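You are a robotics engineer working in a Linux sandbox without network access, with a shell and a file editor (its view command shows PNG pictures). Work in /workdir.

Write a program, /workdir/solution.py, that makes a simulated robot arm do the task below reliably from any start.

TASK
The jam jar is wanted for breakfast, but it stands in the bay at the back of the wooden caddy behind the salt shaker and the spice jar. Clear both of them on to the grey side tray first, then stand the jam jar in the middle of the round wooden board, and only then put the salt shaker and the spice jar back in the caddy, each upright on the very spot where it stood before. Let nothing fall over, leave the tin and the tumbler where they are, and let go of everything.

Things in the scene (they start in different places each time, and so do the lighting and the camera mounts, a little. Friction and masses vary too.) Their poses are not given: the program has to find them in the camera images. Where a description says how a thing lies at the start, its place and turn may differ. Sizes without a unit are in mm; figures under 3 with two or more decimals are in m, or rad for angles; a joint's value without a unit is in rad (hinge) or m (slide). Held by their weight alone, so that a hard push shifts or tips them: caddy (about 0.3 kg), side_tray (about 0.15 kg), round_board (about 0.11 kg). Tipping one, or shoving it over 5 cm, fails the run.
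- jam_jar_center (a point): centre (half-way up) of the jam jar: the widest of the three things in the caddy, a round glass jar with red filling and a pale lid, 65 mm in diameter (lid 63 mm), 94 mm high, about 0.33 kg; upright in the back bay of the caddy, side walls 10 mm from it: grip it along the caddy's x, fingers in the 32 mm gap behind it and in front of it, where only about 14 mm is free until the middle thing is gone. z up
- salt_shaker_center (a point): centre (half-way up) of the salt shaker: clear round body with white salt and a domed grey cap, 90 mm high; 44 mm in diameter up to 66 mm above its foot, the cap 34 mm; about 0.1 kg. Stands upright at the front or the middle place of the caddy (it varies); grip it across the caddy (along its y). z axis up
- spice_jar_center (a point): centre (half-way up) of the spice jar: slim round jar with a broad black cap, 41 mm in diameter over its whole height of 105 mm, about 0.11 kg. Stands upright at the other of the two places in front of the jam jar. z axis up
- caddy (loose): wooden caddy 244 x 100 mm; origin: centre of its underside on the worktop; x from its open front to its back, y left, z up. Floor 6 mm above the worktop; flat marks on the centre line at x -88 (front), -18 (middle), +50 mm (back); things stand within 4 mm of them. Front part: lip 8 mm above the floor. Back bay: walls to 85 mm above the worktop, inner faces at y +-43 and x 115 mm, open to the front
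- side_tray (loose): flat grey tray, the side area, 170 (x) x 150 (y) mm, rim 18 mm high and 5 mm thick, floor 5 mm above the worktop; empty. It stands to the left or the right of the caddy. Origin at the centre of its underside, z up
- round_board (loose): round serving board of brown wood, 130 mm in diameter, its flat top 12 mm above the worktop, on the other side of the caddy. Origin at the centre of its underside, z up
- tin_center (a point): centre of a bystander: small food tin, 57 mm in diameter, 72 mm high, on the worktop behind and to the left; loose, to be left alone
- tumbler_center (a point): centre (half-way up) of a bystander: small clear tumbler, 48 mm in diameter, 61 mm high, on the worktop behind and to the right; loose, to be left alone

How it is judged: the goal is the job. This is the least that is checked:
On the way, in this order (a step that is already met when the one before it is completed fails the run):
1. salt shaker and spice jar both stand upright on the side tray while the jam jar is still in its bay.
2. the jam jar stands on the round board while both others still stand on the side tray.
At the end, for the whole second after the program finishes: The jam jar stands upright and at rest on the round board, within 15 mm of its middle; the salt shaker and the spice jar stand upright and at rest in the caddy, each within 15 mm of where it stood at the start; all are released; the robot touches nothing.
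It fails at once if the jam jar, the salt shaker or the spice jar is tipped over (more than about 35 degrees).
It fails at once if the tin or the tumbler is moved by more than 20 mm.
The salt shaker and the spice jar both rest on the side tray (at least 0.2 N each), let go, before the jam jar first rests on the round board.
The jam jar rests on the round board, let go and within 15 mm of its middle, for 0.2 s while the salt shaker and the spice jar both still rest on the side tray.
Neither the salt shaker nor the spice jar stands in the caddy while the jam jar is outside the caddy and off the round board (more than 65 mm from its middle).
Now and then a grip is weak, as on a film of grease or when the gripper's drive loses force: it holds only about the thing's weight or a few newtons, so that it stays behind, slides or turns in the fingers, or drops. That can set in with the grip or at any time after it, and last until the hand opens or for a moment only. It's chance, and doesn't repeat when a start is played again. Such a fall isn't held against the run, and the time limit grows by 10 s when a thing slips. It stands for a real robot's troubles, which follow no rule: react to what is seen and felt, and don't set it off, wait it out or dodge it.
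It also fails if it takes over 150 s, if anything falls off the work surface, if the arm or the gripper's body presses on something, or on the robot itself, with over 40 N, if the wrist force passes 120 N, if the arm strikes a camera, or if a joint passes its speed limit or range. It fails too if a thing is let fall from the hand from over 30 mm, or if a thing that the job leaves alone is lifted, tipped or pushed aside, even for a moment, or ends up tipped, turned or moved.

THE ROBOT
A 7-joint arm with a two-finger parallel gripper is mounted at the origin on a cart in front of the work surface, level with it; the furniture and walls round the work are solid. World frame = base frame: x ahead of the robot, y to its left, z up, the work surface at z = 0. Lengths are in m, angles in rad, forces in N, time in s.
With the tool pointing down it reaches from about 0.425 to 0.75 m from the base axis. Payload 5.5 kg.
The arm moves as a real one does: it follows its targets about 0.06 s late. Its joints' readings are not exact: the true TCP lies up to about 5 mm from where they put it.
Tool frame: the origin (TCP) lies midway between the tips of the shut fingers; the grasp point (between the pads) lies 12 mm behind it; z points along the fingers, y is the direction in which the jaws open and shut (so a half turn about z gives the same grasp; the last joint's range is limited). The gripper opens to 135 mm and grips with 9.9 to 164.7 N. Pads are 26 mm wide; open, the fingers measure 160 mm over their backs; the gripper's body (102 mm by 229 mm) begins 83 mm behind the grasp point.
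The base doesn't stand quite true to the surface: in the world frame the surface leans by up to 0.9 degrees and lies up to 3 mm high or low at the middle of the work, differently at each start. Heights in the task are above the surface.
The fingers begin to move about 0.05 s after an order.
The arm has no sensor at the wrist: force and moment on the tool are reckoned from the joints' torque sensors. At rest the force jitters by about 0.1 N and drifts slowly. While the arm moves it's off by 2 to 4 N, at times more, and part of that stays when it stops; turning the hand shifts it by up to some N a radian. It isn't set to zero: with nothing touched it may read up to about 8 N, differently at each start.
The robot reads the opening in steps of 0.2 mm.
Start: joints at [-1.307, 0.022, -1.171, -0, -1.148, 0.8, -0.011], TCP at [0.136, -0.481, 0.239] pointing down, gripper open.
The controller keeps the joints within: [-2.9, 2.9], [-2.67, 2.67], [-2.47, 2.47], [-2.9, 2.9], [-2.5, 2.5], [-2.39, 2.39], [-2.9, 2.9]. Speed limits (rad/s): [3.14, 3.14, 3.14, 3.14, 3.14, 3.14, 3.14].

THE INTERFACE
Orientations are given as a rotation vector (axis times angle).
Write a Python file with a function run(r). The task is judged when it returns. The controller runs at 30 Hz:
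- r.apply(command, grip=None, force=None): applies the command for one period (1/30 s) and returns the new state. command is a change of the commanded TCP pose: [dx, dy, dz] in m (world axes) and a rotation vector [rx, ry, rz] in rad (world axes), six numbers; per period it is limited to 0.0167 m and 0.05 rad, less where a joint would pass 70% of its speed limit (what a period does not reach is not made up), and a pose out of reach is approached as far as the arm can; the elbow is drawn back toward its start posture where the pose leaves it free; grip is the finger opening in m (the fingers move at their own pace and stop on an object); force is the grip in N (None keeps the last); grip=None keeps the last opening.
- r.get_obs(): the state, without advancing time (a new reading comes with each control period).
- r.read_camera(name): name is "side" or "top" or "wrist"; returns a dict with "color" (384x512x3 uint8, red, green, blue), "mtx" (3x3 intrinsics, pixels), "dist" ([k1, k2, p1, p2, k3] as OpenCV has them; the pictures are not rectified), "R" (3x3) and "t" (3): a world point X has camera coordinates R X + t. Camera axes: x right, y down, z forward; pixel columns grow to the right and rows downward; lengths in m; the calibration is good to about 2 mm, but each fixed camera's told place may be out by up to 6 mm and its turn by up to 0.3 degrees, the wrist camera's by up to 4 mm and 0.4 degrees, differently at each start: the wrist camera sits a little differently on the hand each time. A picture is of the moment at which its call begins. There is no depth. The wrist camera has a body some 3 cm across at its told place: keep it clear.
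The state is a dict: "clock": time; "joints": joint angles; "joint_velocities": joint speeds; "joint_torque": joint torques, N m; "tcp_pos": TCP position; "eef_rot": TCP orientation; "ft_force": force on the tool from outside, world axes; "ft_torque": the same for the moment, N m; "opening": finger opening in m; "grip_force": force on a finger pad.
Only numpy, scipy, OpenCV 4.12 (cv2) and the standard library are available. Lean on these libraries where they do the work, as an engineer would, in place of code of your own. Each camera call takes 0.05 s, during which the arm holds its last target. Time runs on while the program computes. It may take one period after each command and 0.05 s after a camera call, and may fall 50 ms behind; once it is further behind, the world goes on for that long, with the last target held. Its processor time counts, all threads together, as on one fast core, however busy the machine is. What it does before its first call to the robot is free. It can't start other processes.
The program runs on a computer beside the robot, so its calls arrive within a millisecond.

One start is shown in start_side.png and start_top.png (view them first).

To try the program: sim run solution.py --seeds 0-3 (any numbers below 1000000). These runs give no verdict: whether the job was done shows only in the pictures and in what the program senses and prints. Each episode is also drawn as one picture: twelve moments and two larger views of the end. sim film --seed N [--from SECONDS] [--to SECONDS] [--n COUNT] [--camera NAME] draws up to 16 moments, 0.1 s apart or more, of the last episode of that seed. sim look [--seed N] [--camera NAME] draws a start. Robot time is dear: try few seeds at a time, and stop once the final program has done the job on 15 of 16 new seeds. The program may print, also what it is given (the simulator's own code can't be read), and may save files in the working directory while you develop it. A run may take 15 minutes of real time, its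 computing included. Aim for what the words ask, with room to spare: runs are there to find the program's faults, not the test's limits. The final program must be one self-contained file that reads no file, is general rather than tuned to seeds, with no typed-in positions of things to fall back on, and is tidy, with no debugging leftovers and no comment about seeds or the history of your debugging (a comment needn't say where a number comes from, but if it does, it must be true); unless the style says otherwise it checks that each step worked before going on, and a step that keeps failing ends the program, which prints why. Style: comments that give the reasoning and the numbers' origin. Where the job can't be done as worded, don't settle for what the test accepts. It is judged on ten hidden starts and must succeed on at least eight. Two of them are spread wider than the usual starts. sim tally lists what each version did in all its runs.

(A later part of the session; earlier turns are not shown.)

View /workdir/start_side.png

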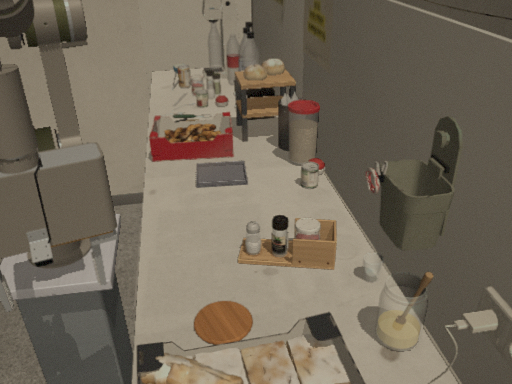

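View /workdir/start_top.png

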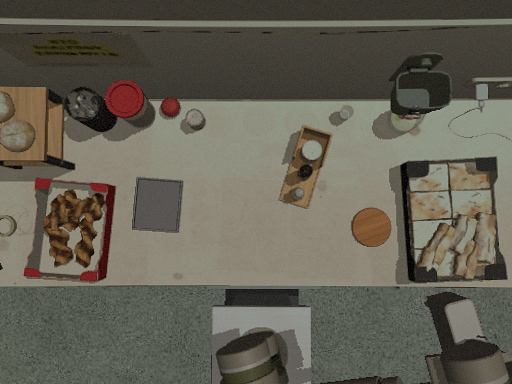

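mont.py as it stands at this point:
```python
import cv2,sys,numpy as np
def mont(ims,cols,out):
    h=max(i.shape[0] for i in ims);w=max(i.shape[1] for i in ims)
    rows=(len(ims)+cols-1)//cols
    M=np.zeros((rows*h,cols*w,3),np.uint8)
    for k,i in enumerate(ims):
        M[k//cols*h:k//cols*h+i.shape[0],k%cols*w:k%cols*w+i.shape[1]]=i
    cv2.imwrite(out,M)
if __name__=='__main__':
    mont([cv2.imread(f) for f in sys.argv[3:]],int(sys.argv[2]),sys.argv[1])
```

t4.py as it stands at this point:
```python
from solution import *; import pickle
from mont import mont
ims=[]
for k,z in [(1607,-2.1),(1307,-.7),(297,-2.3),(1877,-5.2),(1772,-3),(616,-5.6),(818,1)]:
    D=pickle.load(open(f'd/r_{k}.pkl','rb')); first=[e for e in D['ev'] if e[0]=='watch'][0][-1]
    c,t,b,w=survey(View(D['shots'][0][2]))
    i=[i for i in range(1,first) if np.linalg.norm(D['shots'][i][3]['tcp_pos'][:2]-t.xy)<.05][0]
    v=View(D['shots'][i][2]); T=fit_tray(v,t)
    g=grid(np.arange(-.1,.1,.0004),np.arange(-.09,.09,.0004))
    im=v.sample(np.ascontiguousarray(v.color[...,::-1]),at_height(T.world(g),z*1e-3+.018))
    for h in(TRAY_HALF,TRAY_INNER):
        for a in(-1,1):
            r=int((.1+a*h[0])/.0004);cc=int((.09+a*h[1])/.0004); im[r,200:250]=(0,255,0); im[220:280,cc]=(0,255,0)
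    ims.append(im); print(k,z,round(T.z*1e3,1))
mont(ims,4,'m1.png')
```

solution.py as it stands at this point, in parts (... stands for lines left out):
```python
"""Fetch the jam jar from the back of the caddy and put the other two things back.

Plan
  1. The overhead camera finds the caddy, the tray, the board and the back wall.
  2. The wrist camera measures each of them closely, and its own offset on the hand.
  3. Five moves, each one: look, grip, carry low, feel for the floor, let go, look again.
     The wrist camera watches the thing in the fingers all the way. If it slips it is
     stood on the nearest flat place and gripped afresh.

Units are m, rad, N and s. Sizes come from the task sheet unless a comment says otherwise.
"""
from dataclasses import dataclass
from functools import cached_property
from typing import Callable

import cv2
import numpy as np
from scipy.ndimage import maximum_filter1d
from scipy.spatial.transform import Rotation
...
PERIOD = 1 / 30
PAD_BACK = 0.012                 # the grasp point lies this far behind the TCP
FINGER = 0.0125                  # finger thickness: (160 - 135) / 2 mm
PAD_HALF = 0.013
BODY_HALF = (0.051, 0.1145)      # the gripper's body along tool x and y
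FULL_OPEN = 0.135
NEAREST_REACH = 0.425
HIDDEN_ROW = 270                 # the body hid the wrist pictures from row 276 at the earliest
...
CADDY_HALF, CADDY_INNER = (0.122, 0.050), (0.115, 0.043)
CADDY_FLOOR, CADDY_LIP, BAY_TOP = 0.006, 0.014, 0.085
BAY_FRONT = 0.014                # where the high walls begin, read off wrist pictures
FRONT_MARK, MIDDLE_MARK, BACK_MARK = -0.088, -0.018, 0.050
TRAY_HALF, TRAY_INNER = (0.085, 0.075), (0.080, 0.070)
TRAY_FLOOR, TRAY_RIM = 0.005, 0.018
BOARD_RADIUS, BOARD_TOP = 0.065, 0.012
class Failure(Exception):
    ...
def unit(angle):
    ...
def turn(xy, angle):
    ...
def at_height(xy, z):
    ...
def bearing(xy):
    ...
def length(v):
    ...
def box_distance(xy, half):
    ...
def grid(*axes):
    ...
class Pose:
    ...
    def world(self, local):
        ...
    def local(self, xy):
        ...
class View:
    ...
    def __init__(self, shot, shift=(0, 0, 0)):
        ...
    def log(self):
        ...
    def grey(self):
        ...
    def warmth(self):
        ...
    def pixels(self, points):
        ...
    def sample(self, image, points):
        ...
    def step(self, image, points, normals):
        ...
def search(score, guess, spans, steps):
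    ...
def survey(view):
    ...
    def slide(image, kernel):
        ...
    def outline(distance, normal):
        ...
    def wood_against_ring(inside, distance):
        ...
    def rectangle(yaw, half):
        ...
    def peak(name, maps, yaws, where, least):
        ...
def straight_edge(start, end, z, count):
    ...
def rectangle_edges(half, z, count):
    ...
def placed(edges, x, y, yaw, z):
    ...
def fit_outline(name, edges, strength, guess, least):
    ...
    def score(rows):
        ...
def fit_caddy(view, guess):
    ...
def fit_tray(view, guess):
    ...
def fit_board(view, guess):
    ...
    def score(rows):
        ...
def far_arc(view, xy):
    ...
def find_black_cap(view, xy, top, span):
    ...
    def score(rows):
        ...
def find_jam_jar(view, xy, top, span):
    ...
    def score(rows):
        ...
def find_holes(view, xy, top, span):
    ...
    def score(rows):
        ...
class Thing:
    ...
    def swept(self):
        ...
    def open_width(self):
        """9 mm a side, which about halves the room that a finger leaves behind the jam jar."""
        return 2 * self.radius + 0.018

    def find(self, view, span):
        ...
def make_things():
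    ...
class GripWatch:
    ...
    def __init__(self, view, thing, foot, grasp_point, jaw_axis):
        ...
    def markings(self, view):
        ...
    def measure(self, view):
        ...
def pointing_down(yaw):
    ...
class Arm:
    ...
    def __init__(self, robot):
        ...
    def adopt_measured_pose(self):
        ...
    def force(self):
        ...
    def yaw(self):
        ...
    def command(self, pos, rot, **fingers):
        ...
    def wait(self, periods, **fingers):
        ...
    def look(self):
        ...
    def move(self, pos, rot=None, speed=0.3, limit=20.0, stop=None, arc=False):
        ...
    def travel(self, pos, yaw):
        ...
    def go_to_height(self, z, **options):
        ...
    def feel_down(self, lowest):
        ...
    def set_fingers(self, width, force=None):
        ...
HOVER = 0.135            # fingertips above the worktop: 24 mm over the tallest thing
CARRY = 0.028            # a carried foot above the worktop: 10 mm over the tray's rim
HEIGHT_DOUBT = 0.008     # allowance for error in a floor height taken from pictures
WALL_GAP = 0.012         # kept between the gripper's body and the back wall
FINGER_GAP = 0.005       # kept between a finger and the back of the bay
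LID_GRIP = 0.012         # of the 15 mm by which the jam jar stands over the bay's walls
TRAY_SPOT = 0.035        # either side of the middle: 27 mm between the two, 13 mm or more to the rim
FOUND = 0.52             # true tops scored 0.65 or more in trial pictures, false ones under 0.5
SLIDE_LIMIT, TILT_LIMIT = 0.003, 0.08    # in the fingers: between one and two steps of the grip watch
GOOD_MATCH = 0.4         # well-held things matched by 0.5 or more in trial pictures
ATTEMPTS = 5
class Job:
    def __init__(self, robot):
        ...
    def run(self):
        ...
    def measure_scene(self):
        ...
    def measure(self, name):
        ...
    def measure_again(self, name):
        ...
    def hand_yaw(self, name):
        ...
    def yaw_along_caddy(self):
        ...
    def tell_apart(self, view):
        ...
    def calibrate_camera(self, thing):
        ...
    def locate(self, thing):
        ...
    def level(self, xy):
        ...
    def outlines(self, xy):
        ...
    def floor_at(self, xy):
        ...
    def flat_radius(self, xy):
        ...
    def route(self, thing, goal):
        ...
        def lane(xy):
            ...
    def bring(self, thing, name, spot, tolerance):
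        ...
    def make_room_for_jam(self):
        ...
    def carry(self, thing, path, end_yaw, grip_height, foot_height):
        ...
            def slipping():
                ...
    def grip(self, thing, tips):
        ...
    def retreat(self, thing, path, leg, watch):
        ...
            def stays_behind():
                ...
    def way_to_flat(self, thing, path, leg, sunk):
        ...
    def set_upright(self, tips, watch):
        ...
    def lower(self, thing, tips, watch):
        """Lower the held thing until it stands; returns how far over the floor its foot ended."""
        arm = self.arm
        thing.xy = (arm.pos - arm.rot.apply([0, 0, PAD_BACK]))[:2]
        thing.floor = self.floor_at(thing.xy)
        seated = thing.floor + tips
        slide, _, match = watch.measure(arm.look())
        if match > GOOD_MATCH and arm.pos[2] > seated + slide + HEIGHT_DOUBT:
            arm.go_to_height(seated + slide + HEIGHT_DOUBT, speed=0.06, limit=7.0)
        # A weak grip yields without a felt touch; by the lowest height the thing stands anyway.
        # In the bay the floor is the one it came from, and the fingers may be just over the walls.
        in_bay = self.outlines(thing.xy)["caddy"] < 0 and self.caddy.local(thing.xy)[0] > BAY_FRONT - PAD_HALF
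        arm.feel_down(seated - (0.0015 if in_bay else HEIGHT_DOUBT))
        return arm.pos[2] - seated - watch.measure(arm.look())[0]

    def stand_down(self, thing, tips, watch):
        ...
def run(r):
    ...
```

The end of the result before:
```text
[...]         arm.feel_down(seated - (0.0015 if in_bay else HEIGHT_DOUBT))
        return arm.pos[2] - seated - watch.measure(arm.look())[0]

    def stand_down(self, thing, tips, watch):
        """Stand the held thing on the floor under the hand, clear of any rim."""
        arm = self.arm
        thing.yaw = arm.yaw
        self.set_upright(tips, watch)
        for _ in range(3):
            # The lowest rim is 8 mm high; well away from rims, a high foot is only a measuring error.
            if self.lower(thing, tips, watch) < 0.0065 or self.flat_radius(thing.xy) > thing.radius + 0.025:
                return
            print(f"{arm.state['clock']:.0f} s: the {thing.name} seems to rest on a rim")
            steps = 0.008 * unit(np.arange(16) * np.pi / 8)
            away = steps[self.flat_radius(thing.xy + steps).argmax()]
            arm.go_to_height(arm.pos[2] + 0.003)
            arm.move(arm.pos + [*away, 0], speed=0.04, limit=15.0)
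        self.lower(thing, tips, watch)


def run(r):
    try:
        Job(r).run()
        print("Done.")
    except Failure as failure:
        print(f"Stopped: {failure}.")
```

```bash
cd /workdir; python3 - <<'E'
s=open('solution.py').read()
def rep(a,b):
    global s
    assert s.count(a)==1,a
    s=s.replace(a,b)
rep('''        # In the bay the floor is the one it came from, and the fingers may be just over the walls.
        in_bay = self.outlines(thing.xy)["caddy"] < 0 and self.caddy.local(thing.xy)[0] > BAY_FRONT - PAD_HALF
''','''        # In the bay the jam jar's floor is the one it came from, and the fingers may be just over
        # the walls, so there the search is cut short.
        in_bay = (thing is self.jam and self.outlines(thing.xy)["caddy"] < 0
                  and self.caddy.local(thing.xy)[0] > BAY_FRONT - thing.swept)
''')
rep('"""9 mm a side, which about halves the room that a finger leaves behind the jam jar."""','"""9 mm a side: that centres a 12.5 mm finger in the 32 mm gap behind the jam jar."""')
rep('''     stood on the nearest flat place and gripped afresh.
''','''     stood on the nearest flat place and gripped afresh.
  4. A jam jar that stands too far back for the hand is first drawn forward by its lid.
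''')
open('solution.py','w').write(s)
E
python3 -m pyflakes solution.py 2>/dev/null; awk 'length>115' solution.py; sim run solution.py --seeds 1000-1003
```

```text
            span, rise, width = (0.012, 0, thing.open_width + 0.010) if quality > FOUND else (0.06, 0.03, FULL_OPEN)
seed 1000: ran (86.81 s, 0.99 s of it while the program computed)
  peaks (forces smoothed over 0.04 s; joint_speed as a share of its limit): {'wrist_N': 10.52, 'joint_speed': 0.53}
  printed:
    26 s: the salt shaker stands on the tray, 1.1 mm from its spot
    40 s: the spice jar stands on the tray, 1.7 mm from its spot
    55 s: the jam jar stands on the board, 0.8 mm from its spot
    70 s: the spice jar stands on the caddy, 1.8 mm from its spot
    83 s: the salt shaker stands on the caddy, 1.3 mm from its spot
    Done.
seed 1001: ran (80.92 s, 1.57 s of it while the program computed)
  peaks (forces smoothed over 0.04 s; joint_speed as a share of its limit): {'wrist_N': 13.31, 'joint_speed': 0.59}
  printed:
    24 s: the spice jar stands on the tray, 1.8 mm from its spot
    36 s: the salt shaker stands on the tray, 0.1 mm from its spot
    53 s: the jam jar stands on the board, 1.1 mm from its spot
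    66 s: the salt shaker stands on the caddy, 0.8 mm from its spot
    77 s: the spice jar stands on the caddy, 2.1 mm from its spot
    Done.
seed 1002: ran (105.66 s, 1.36 s of it while the program computed)
  peaks (forces smoothed over 0.04 s; joint_speed as a share of its limit): {'wrist_N': 42.7, 'joint_speed': 0.56}
  printed:
    24 s: the spice jar stands on the tray, 6.2 mm from its spot
    35 s: the salt shaker seems to rest on a rim
    36 s: the salt shaker seems to rest on a rim
    46 s: the salt shaker stands on the tray, 1.2 mm from its spot
    61 s: the jam jar stands on the board, 1.6 mm from its spot
    83 s: the salt shaker stands on the caddy, 0.3 mm from its spot
    102 s: the spice jar stands on the caddy, 0.4 mm from its spot
    Done.
seed 1003: ran (79.96 s, 0.88 s of it while the program computed)
  peaks (forces smoothed over 0.04 s; joint_speed as a share of its limit): {'wrist_N': 12.32, 'joint_speed': 0.56}
  printed:
    24 s: the salt shaker stands on the tray, 1.1 mm from its spot
    35 s: the spice jar stands on the tray, 1.5 mm from its spot
    52 s: the jam jar stands on the board, 1.5 mm from its spot
    64 s: the spice jar stands on the caddy, 1.1 mm from its spot
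    76 s: the salt shaker stands on the caddy, 0.4 mm from its spot
    Done.
seed 1000 drawn, picture: /workdir/pics/film_26_1000.png
seed 1001 drawn, picture: /workdir/pics/film_26_1001.png
seed 1002 drawn, picture: /workdir/pics/film_26_1002.png
seed 1003 drawn, picture: /workdir/pics/film_26_1003.png
4 run
```

```bash
cd /workdir; (cat solution.py rec.py; echo "Job.run=lambda s:s.measure_scene()") > dev.py; sim run dev.py --seeds 1002 | tee o.txt; k=$(grep saved o.txt | awk '{print $2}'); cat > t4.py <<E
from solution import *; import pickle
from mont import mont
ims=[]
for k,z in [($k,None),(1607,-2.1),(1307,-.7),(297,-2.3),(1877,-5.2),(1772,-3),(616,-5.6),(818,1),(2129,-4.2),(727,-7.2),(1100,.5),(1640,-8.2),(1171,-5)]:
    D=pickle.load(open(f'd/r_{k}.pkl','rb')); first=([e[-1] for e in D['ev'] if e[0]=='watch']+[len(D['shots'])])[0]
    c,t,b,w=survey(View(D['shots'][0][2]))
    i=[i for i in range(1,first) if np.linalg.norm(D['shots'][i][3]['tcp_pos'][:2]-t.xy)<.05][0]
    v=View(D['shots'][i][2]); T=fit_tray(v,t)
    g=grid(np.arange(-.11,.11,.0005),np.arange(-.1,.1,.0005))
    im=v.sample(np.ascontiguousarray(v.color[...,::-1]),at_height(T.world(g),T.z+.004+.018))
    for h in(TRAY_HALF,TRAY_INNER):
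        for a in(-1,1):
            r=int((.11+a*h[0])/.0005);cc=int((.1+a*h[1])/.0005); im[r,180:220]=(0,255,0); im[200:240,cc]=(0,255,0)
    ims.append(im); print(k,z,round(T.z*1e3,1),(T.xy-t.xy).round(4),T.yaw-t.yaw)
    if z is None: ims.append(v.color[:,60:460,::-1])
mont(ims,5,'m1.png')
E
python3 t4.py
```

View /workdir/m1.png

```text
seed 1002: ran (12.75 s, 0.95 s of it while the program computed)
  peaks (forces smoothed over 0.04 s; joint_speed as a share of its limit): {'wrist_N': 1.89, 'joint_speed': 0.56}
  printed:
    t 11.4 cam [2.7 0.4 0. ] wall 0.835 ('caddy', array([531.1, -45.8]), -4.4, 1.1) ('tray', array([465.1, 279.4]), -11.9, -1.4) ('board', array([ 495.5, -324.7]), 0.0, 5.0) [('spice jar', array([-85.2,  -2. ])), ('salt shaker', array([-16.9,  -0.8]))]
    Done.
    find [('spi', 0.99), ('spi', 1.0)]
    touch []
    min match []
    saved 2906
seed 1002 drawn, picture: /workdir/pics/film_27_1002.png
1 run
2906 None -1.0 [-0.0015  0.0116] 0.002124999999999988
1607 -2.1 -2.1 [ 0.0102 -0.0095] 0.009499999999999995
1307 -0.7 0.5 [-0.0011  0.0079] 0.01874999999999999
297 -2.3 -4.4 [0.0019 0.0079] -0.035375000000000045
1877 -5.2 -4.8 [0.011  0.0011] 0.038624999999999965
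1772 -3 -2.1 [-0.007   0.0054] 0.01050000000000001
616 -5.6 -5.1 [ 0.0065 -0.0028] -0.010375000000000023
818 1 1.6 [-0.0007 -0.0034] 0.0
2129 -4.2 -4.0 [0.0025 0.0029] 0.03325
727 -7.2 -7.0 [0.0046 0.0067] 0.0041250000000000175
1100 0.5 0.1 [-0.0079  0.0068] 0.020624999999999977
1640 -8.2 -7.8 [ 0.0009 -0.006 ] -0.019625000000000004
1171 -5 -4.0 [-0.0021  0.0088] 0.017749999999999988
```

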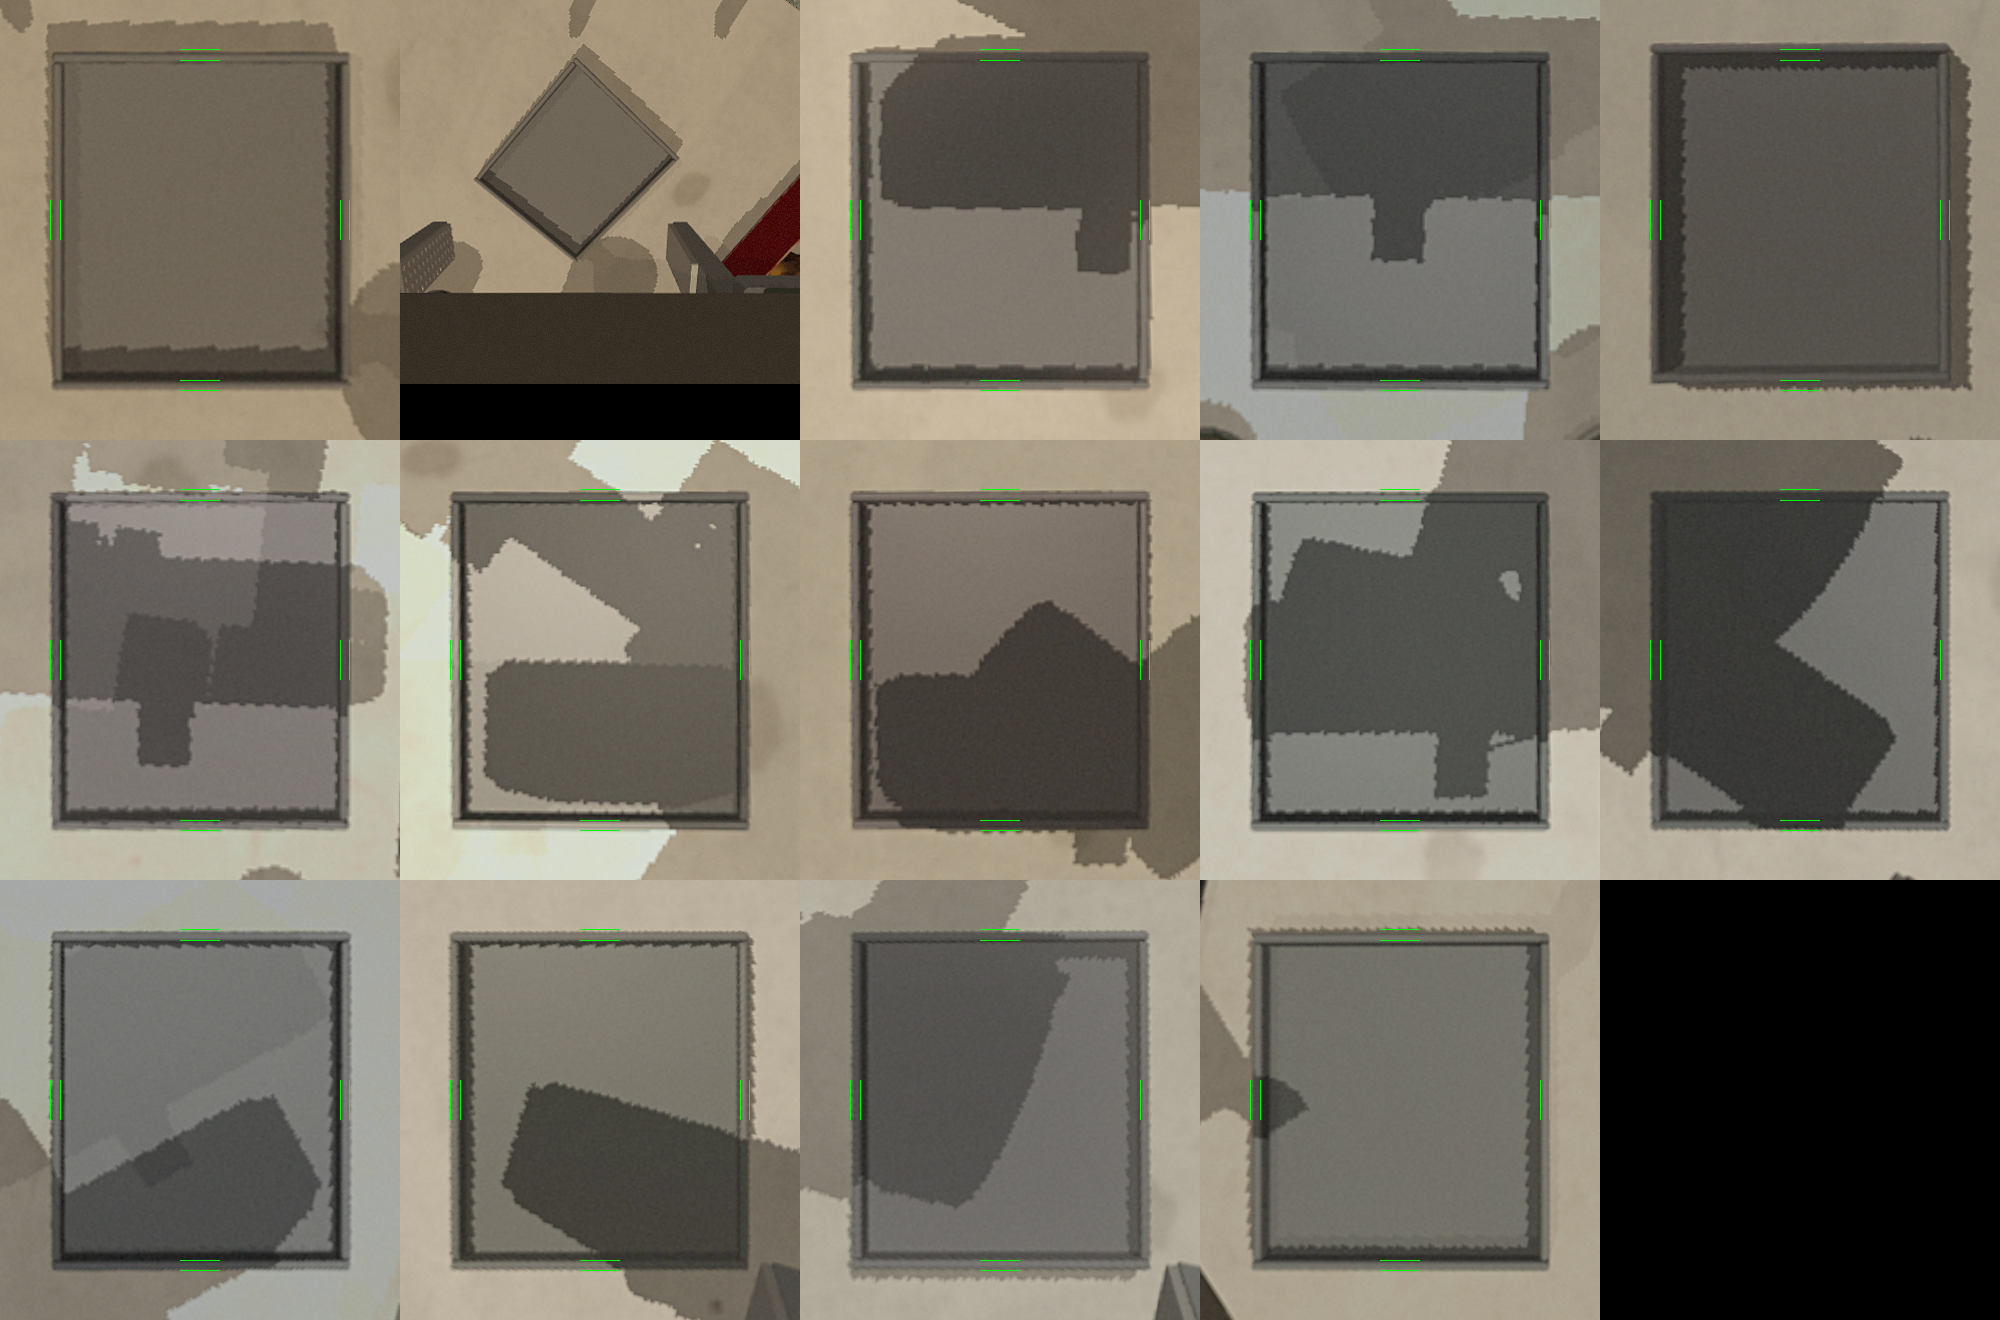

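```bash
cd /workdir; cat > t9.py <<'E'
from solution import *; import pickle
np.set_printoptions(precision=2,suppress=True,linewidth=200)
edges = np.vstack([rectangle_edges(TRAY_HALF, TRAY_RIM, 14), rectangle_edges(TRAY_INNER, TRAY_RIM, 7)]); outer=np.arange(84)<56
Vs=[]
for k,z in [(2906,-1.4),(1607,-2.1),(1307,-.7),(297,-2.3),(1877,-5.2),(1772,-3),(616,-5.6),(818,1),(2129,-4.2),(727,-7.2),(1100,.5),(1640,-8.2),(1171,-5)]:
    D=pickle.load(open(f'd/r_{k}.pkl','rb')); first=([e[-1] for e in D['ev'] if e[0]=='watch']+[len(D['shots'])])[0]
    c,t,b,w=survey(View(D['shots'][0][2]))
    i=[i for i in range(1,first) if np.linalg.norm(D['shots'][i][3]['tcp_pos'][:2]-t.xy)<.05][0]
    v=View(D['shots'][i][2]); Vs.append((k,z,v,fit_tray(v,t),t))
dz=np.arange(-16,17,2)
for name,f in dict(grey=lambda v,p,n:np.tanh(-v.step(v.grey,p,n)/.4),warm=lambda v,p,n:np.tanh(-v.step(v.warmth,p,n)/.15)*outer,both=lambda v,p,n:np.tanh(-v.step(v.grey,p,n)/.4)+np.tanh(-v.step(v.warmth,p,n)/.15)*outer).items():
    print(name,dz)
    for k,z,v,T,t in Vs:
        s=np.array([search(lambda r:f(v,*placed(edges,*r.T,np.full(len(r),(z+4+d)*1e-3))).mean(1),[*T.xy,T.yaw],(.008,.008,0),(.001,.001,.005))[1] for d in dz]); print('%5d'%k,dz[s.argmax()],s)
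k,z,v,T,t=Vs[0]; rng=np.random.default_rng(0)
print([round(fit_tray(v,Pose(T.xy+rng.normal(0,.004,2),T.yaw+rng.normal(0,.02))).z*1e3) for _ in range(20)])
E
python3 t9.py
```

```text
grey [-16 -14 -12 -10  -8  -6  -4  -2   0   2   4   6   8  10  12  14  16]
 2906 0 [0.35 0.42 0.48 0.48 0.47 0.43 0.43 0.54 0.58 0.56 0.49 0.41 0.39 0.41 0.41 0.38 0.36]
 1607 0 [0.36 0.4  0.47 0.48 0.46 0.4  0.49 0.59 0.63 0.6  0.51 0.44 0.45 0.48 0.48 0.47 0.42]
 1307 2 [0.33 0.43 0.55 0.59 0.6  0.52 0.43 0.6  0.7  0.71 0.63 0.52 0.47 0.51 0.51 0.46 0.41]
  297 0 [0.43 0.48 0.48 0.44 0.44 0.42 0.45 0.51 0.56 0.54 0.47 0.49 0.48 0.46 0.46 0.46 0.5 ]
 1877 0 [0.34 0.42 0.53 0.56 0.51 0.42 0.49 0.63 0.69 0.67 0.57 0.43 0.47 0.5  0.49 0.44 0.4 ]
 1772 0 [0.34 0.51 0.61 0.62 0.6  0.51 0.45 0.65 0.74 0.74 0.64 0.5  0.47 0.51 0.51 0.46 0.41]
  616 0 [0.34 0.46 0.56 0.58 0.55 0.45 0.51 0.65 0.71 0.69 0.6  0.49 0.44 0.47 0.49 0.47 0.41]
  818 0 [0.38 0.45 0.55 0.59 0.57 0.47 0.52 0.67 0.74 0.72 0.65 0.5  0.52 0.54 0.52 0.47 0.4 ]
 2129 0 [0.36 0.42 0.47 0.48 0.45 0.44 0.53 0.62 0.66 0.63 0.54 0.42 0.46 0.48 0.47 0.42 0.39]
  727 0 [0.39 0.54 0.62 0.63 0.58 0.47 0.55 0.7  0.75 0.72 0.64 0.51 0.46 0.49 0.5  0.46 0.41]
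 1100 0 [0.39 0.53 0.58 0.57 0.51 0.45 0.54 0.65 0.69 0.64 0.53 0.47 0.46 0.48 0.44 0.43 0.41]
 1640 0 [0.37 0.43 0.48 0.47 0.44 0.41 0.44 0.53 0.57 0.54 0.44 0.38 0.42 0.45 0.43 0.38 0.33]
 1171 2 [0.41 0.5  0.57 0.59 0.56 0.52 0.44 0.57 0.65 0.66 0.6  0.49 0.4  0.44 0.46 0.45 0.43]
warm [-16 -14 -12 -10  -8  -6  -4  -2   0   2   4   6   8  10  12  14  16]
 2906 -4 [0.19 0.18 0.16 0.15 0.19 0.25 0.28 0.27 0.22 0.17 0.16 0.16 0.16 0.15 0.15 0.15 0.17]
 1607 -4 [0.19 0.17 0.15 0.17 0.25 0.31 0.33 0.31 0.25 0.19 0.18 0.18 0.18 0.19 0.18 0.18 0.18]
 1307 -2 [0.2  0.22 0.21 0.19 0.18 0.21 0.23 0.24 0.23 0.22 0.2  0.2  0.2  0.2  0.21 0.21 0.21]
  297 -4 [0.15 0.14 0.12 0.15 0.22 0.27 0.29 0.28 0.22 0.16 0.15 0.15 0.16 0.16 0.15 0.15 0.15]
 1877 -4 [0.14 0.13 0.12 0.14 0.18 0.21 0.23 0.21 0.18 0.15 0.15 0.15 0.15 0.14 0.14 0.13 0.13]
 1772 -14 [0.15 0.16 0.15 0.12 0.1  0.08 0.05 0.05 0.09 0.11 0.12 0.11 0.1  0.11 0.12 0.12 0.13]
  616 -4 [0.18 0.19 0.17 0.15 0.2  0.26 0.29 0.28 0.22 0.16 0.15 0.15 0.16 0.15 0.15 0.15 0.15]
  818 -4 [0.17 0.2  0.21 0.21 0.24 0.31 0.34 0.32 0.26 0.19 0.18 0.17 0.18 0.19 0.19 0.18 0.18]
 2129 -4 [0.22 0.23 0.22 0.2  0.24 0.32 0.37 0.36 0.32 0.24 0.2  0.2  0.2  0.2  0.21 0.21 0.21]
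  727 -4 [0.17 0.18 0.18 0.18 0.17 0.21 0.23 0.22 0.2  0.17 0.15 0.16 0.16 0.16 0.16 0.17 0.17]
 1100 -4 [0.15 0.15 0.13 0.11 0.15 0.19 0.2  0.17 0.13 0.12 0.12 0.12 0.11 0.11 0.11 0.11 0.11]
 1640 -4 [0.16 0.14 0.14 0.17 0.22 0.27 0.29 0.27 0.22 0.16 0.14 0.15 0.15 0.15 0.15 0.15 0.15]
 1171 -4 [0.21 0.21 0.2  0.21 0.27 0.33 0.36 0.34 0.28 0.2  0.18 0.18 0.19 0.19 0.19 0.19 0.19]
both [-16 -14 -12 -10  -8  -6  -4  -2   0   2   4   6   8  10  12  14  16]
 2906 0 [0.42 0.55 0.6  0.58 0.54 0.53 0.68 0.79 0.79 0.7  0.57 0.47 0.49 0.51 0.49 0.47 0.47]
 1607 -2 [0.51 0.56 0.61 0.6  0.54 0.66 0.82 0.9  0.87 0.74 0.62 0.56 0.61 0.63 0.61 0.59 0.53]
 1307 0 [0.42 0.64 0.72 0.74 0.71 0.61 0.65 0.83 0.9  0.87 0.74 0.58 0.53 0.57 0.58 0.54 0.5 ]
  297 -2 [0.57 0.6  0.57 0.51 0.5  0.55 0.69 0.78 0.78 0.69 0.57 0.51 0.51 0.54 0.56 0.6  0.62]
 1877 0 [0.42 0.51 0.59 0.62 0.54 0.5  0.7  0.82 0.84 0.77 0.61 0.51 0.57 0.59 0.57 0.52 0.5 ]
 1772 2 [0.48 0.62 0.68 0.65 0.6  0.51 0.46 0.65 0.71 0.72 0.64 0.52 0.47 0.5  0.51 0.47 0.43]
  616 0 [0.44 0.6  0.71 0.72 0.64 0.54 0.77 0.91 0.93 0.83 0.67 0.56 0.58 0.61 0.59 0.53 0.5 ]
  818 -2 [0.53 0.63 0.72 0.72 0.66 0.65 0.85 0.98 0.98 0.88 0.71 0.59 0.68 0.69 0.64 0.58 0.55]
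 2129 -2 [0.55 0.65 0.68 0.65 0.6  0.69 0.88 0.98 0.97 0.87 0.68 0.58 0.62 0.64 0.6  0.55 0.52]
  727 0 [0.48 0.66 0.74 0.74 0.68 0.54 0.75 0.9  0.93 0.85 0.7  0.58 0.58 0.62 0.61 0.56 0.53]
 1100 -2 [0.46 0.62 0.67 0.63 0.55 0.56 0.72 0.81 0.8  0.69 0.55 0.52 0.51 0.54 0.52 0.48 0.48]
 1640 -2 [0.49 0.54 0.56 0.56 0.54 0.58 0.72 0.79 0.78 0.69 0.53 0.49 0.53 0.55 0.52 0.45 0.44]
 1171 0 [0.52 0.65 0.72 0.71 0.64 0.6  0.76 0.9  0.91 0.82 0.67 0.52 0.52 0.57 0.58 0.58 0.54]
[-1, -1, -1, -1, -1, -1, -1, -1, -1, -1, -1, -1, -1, -1, -12, -1, -1, -1, -1, -1]
```

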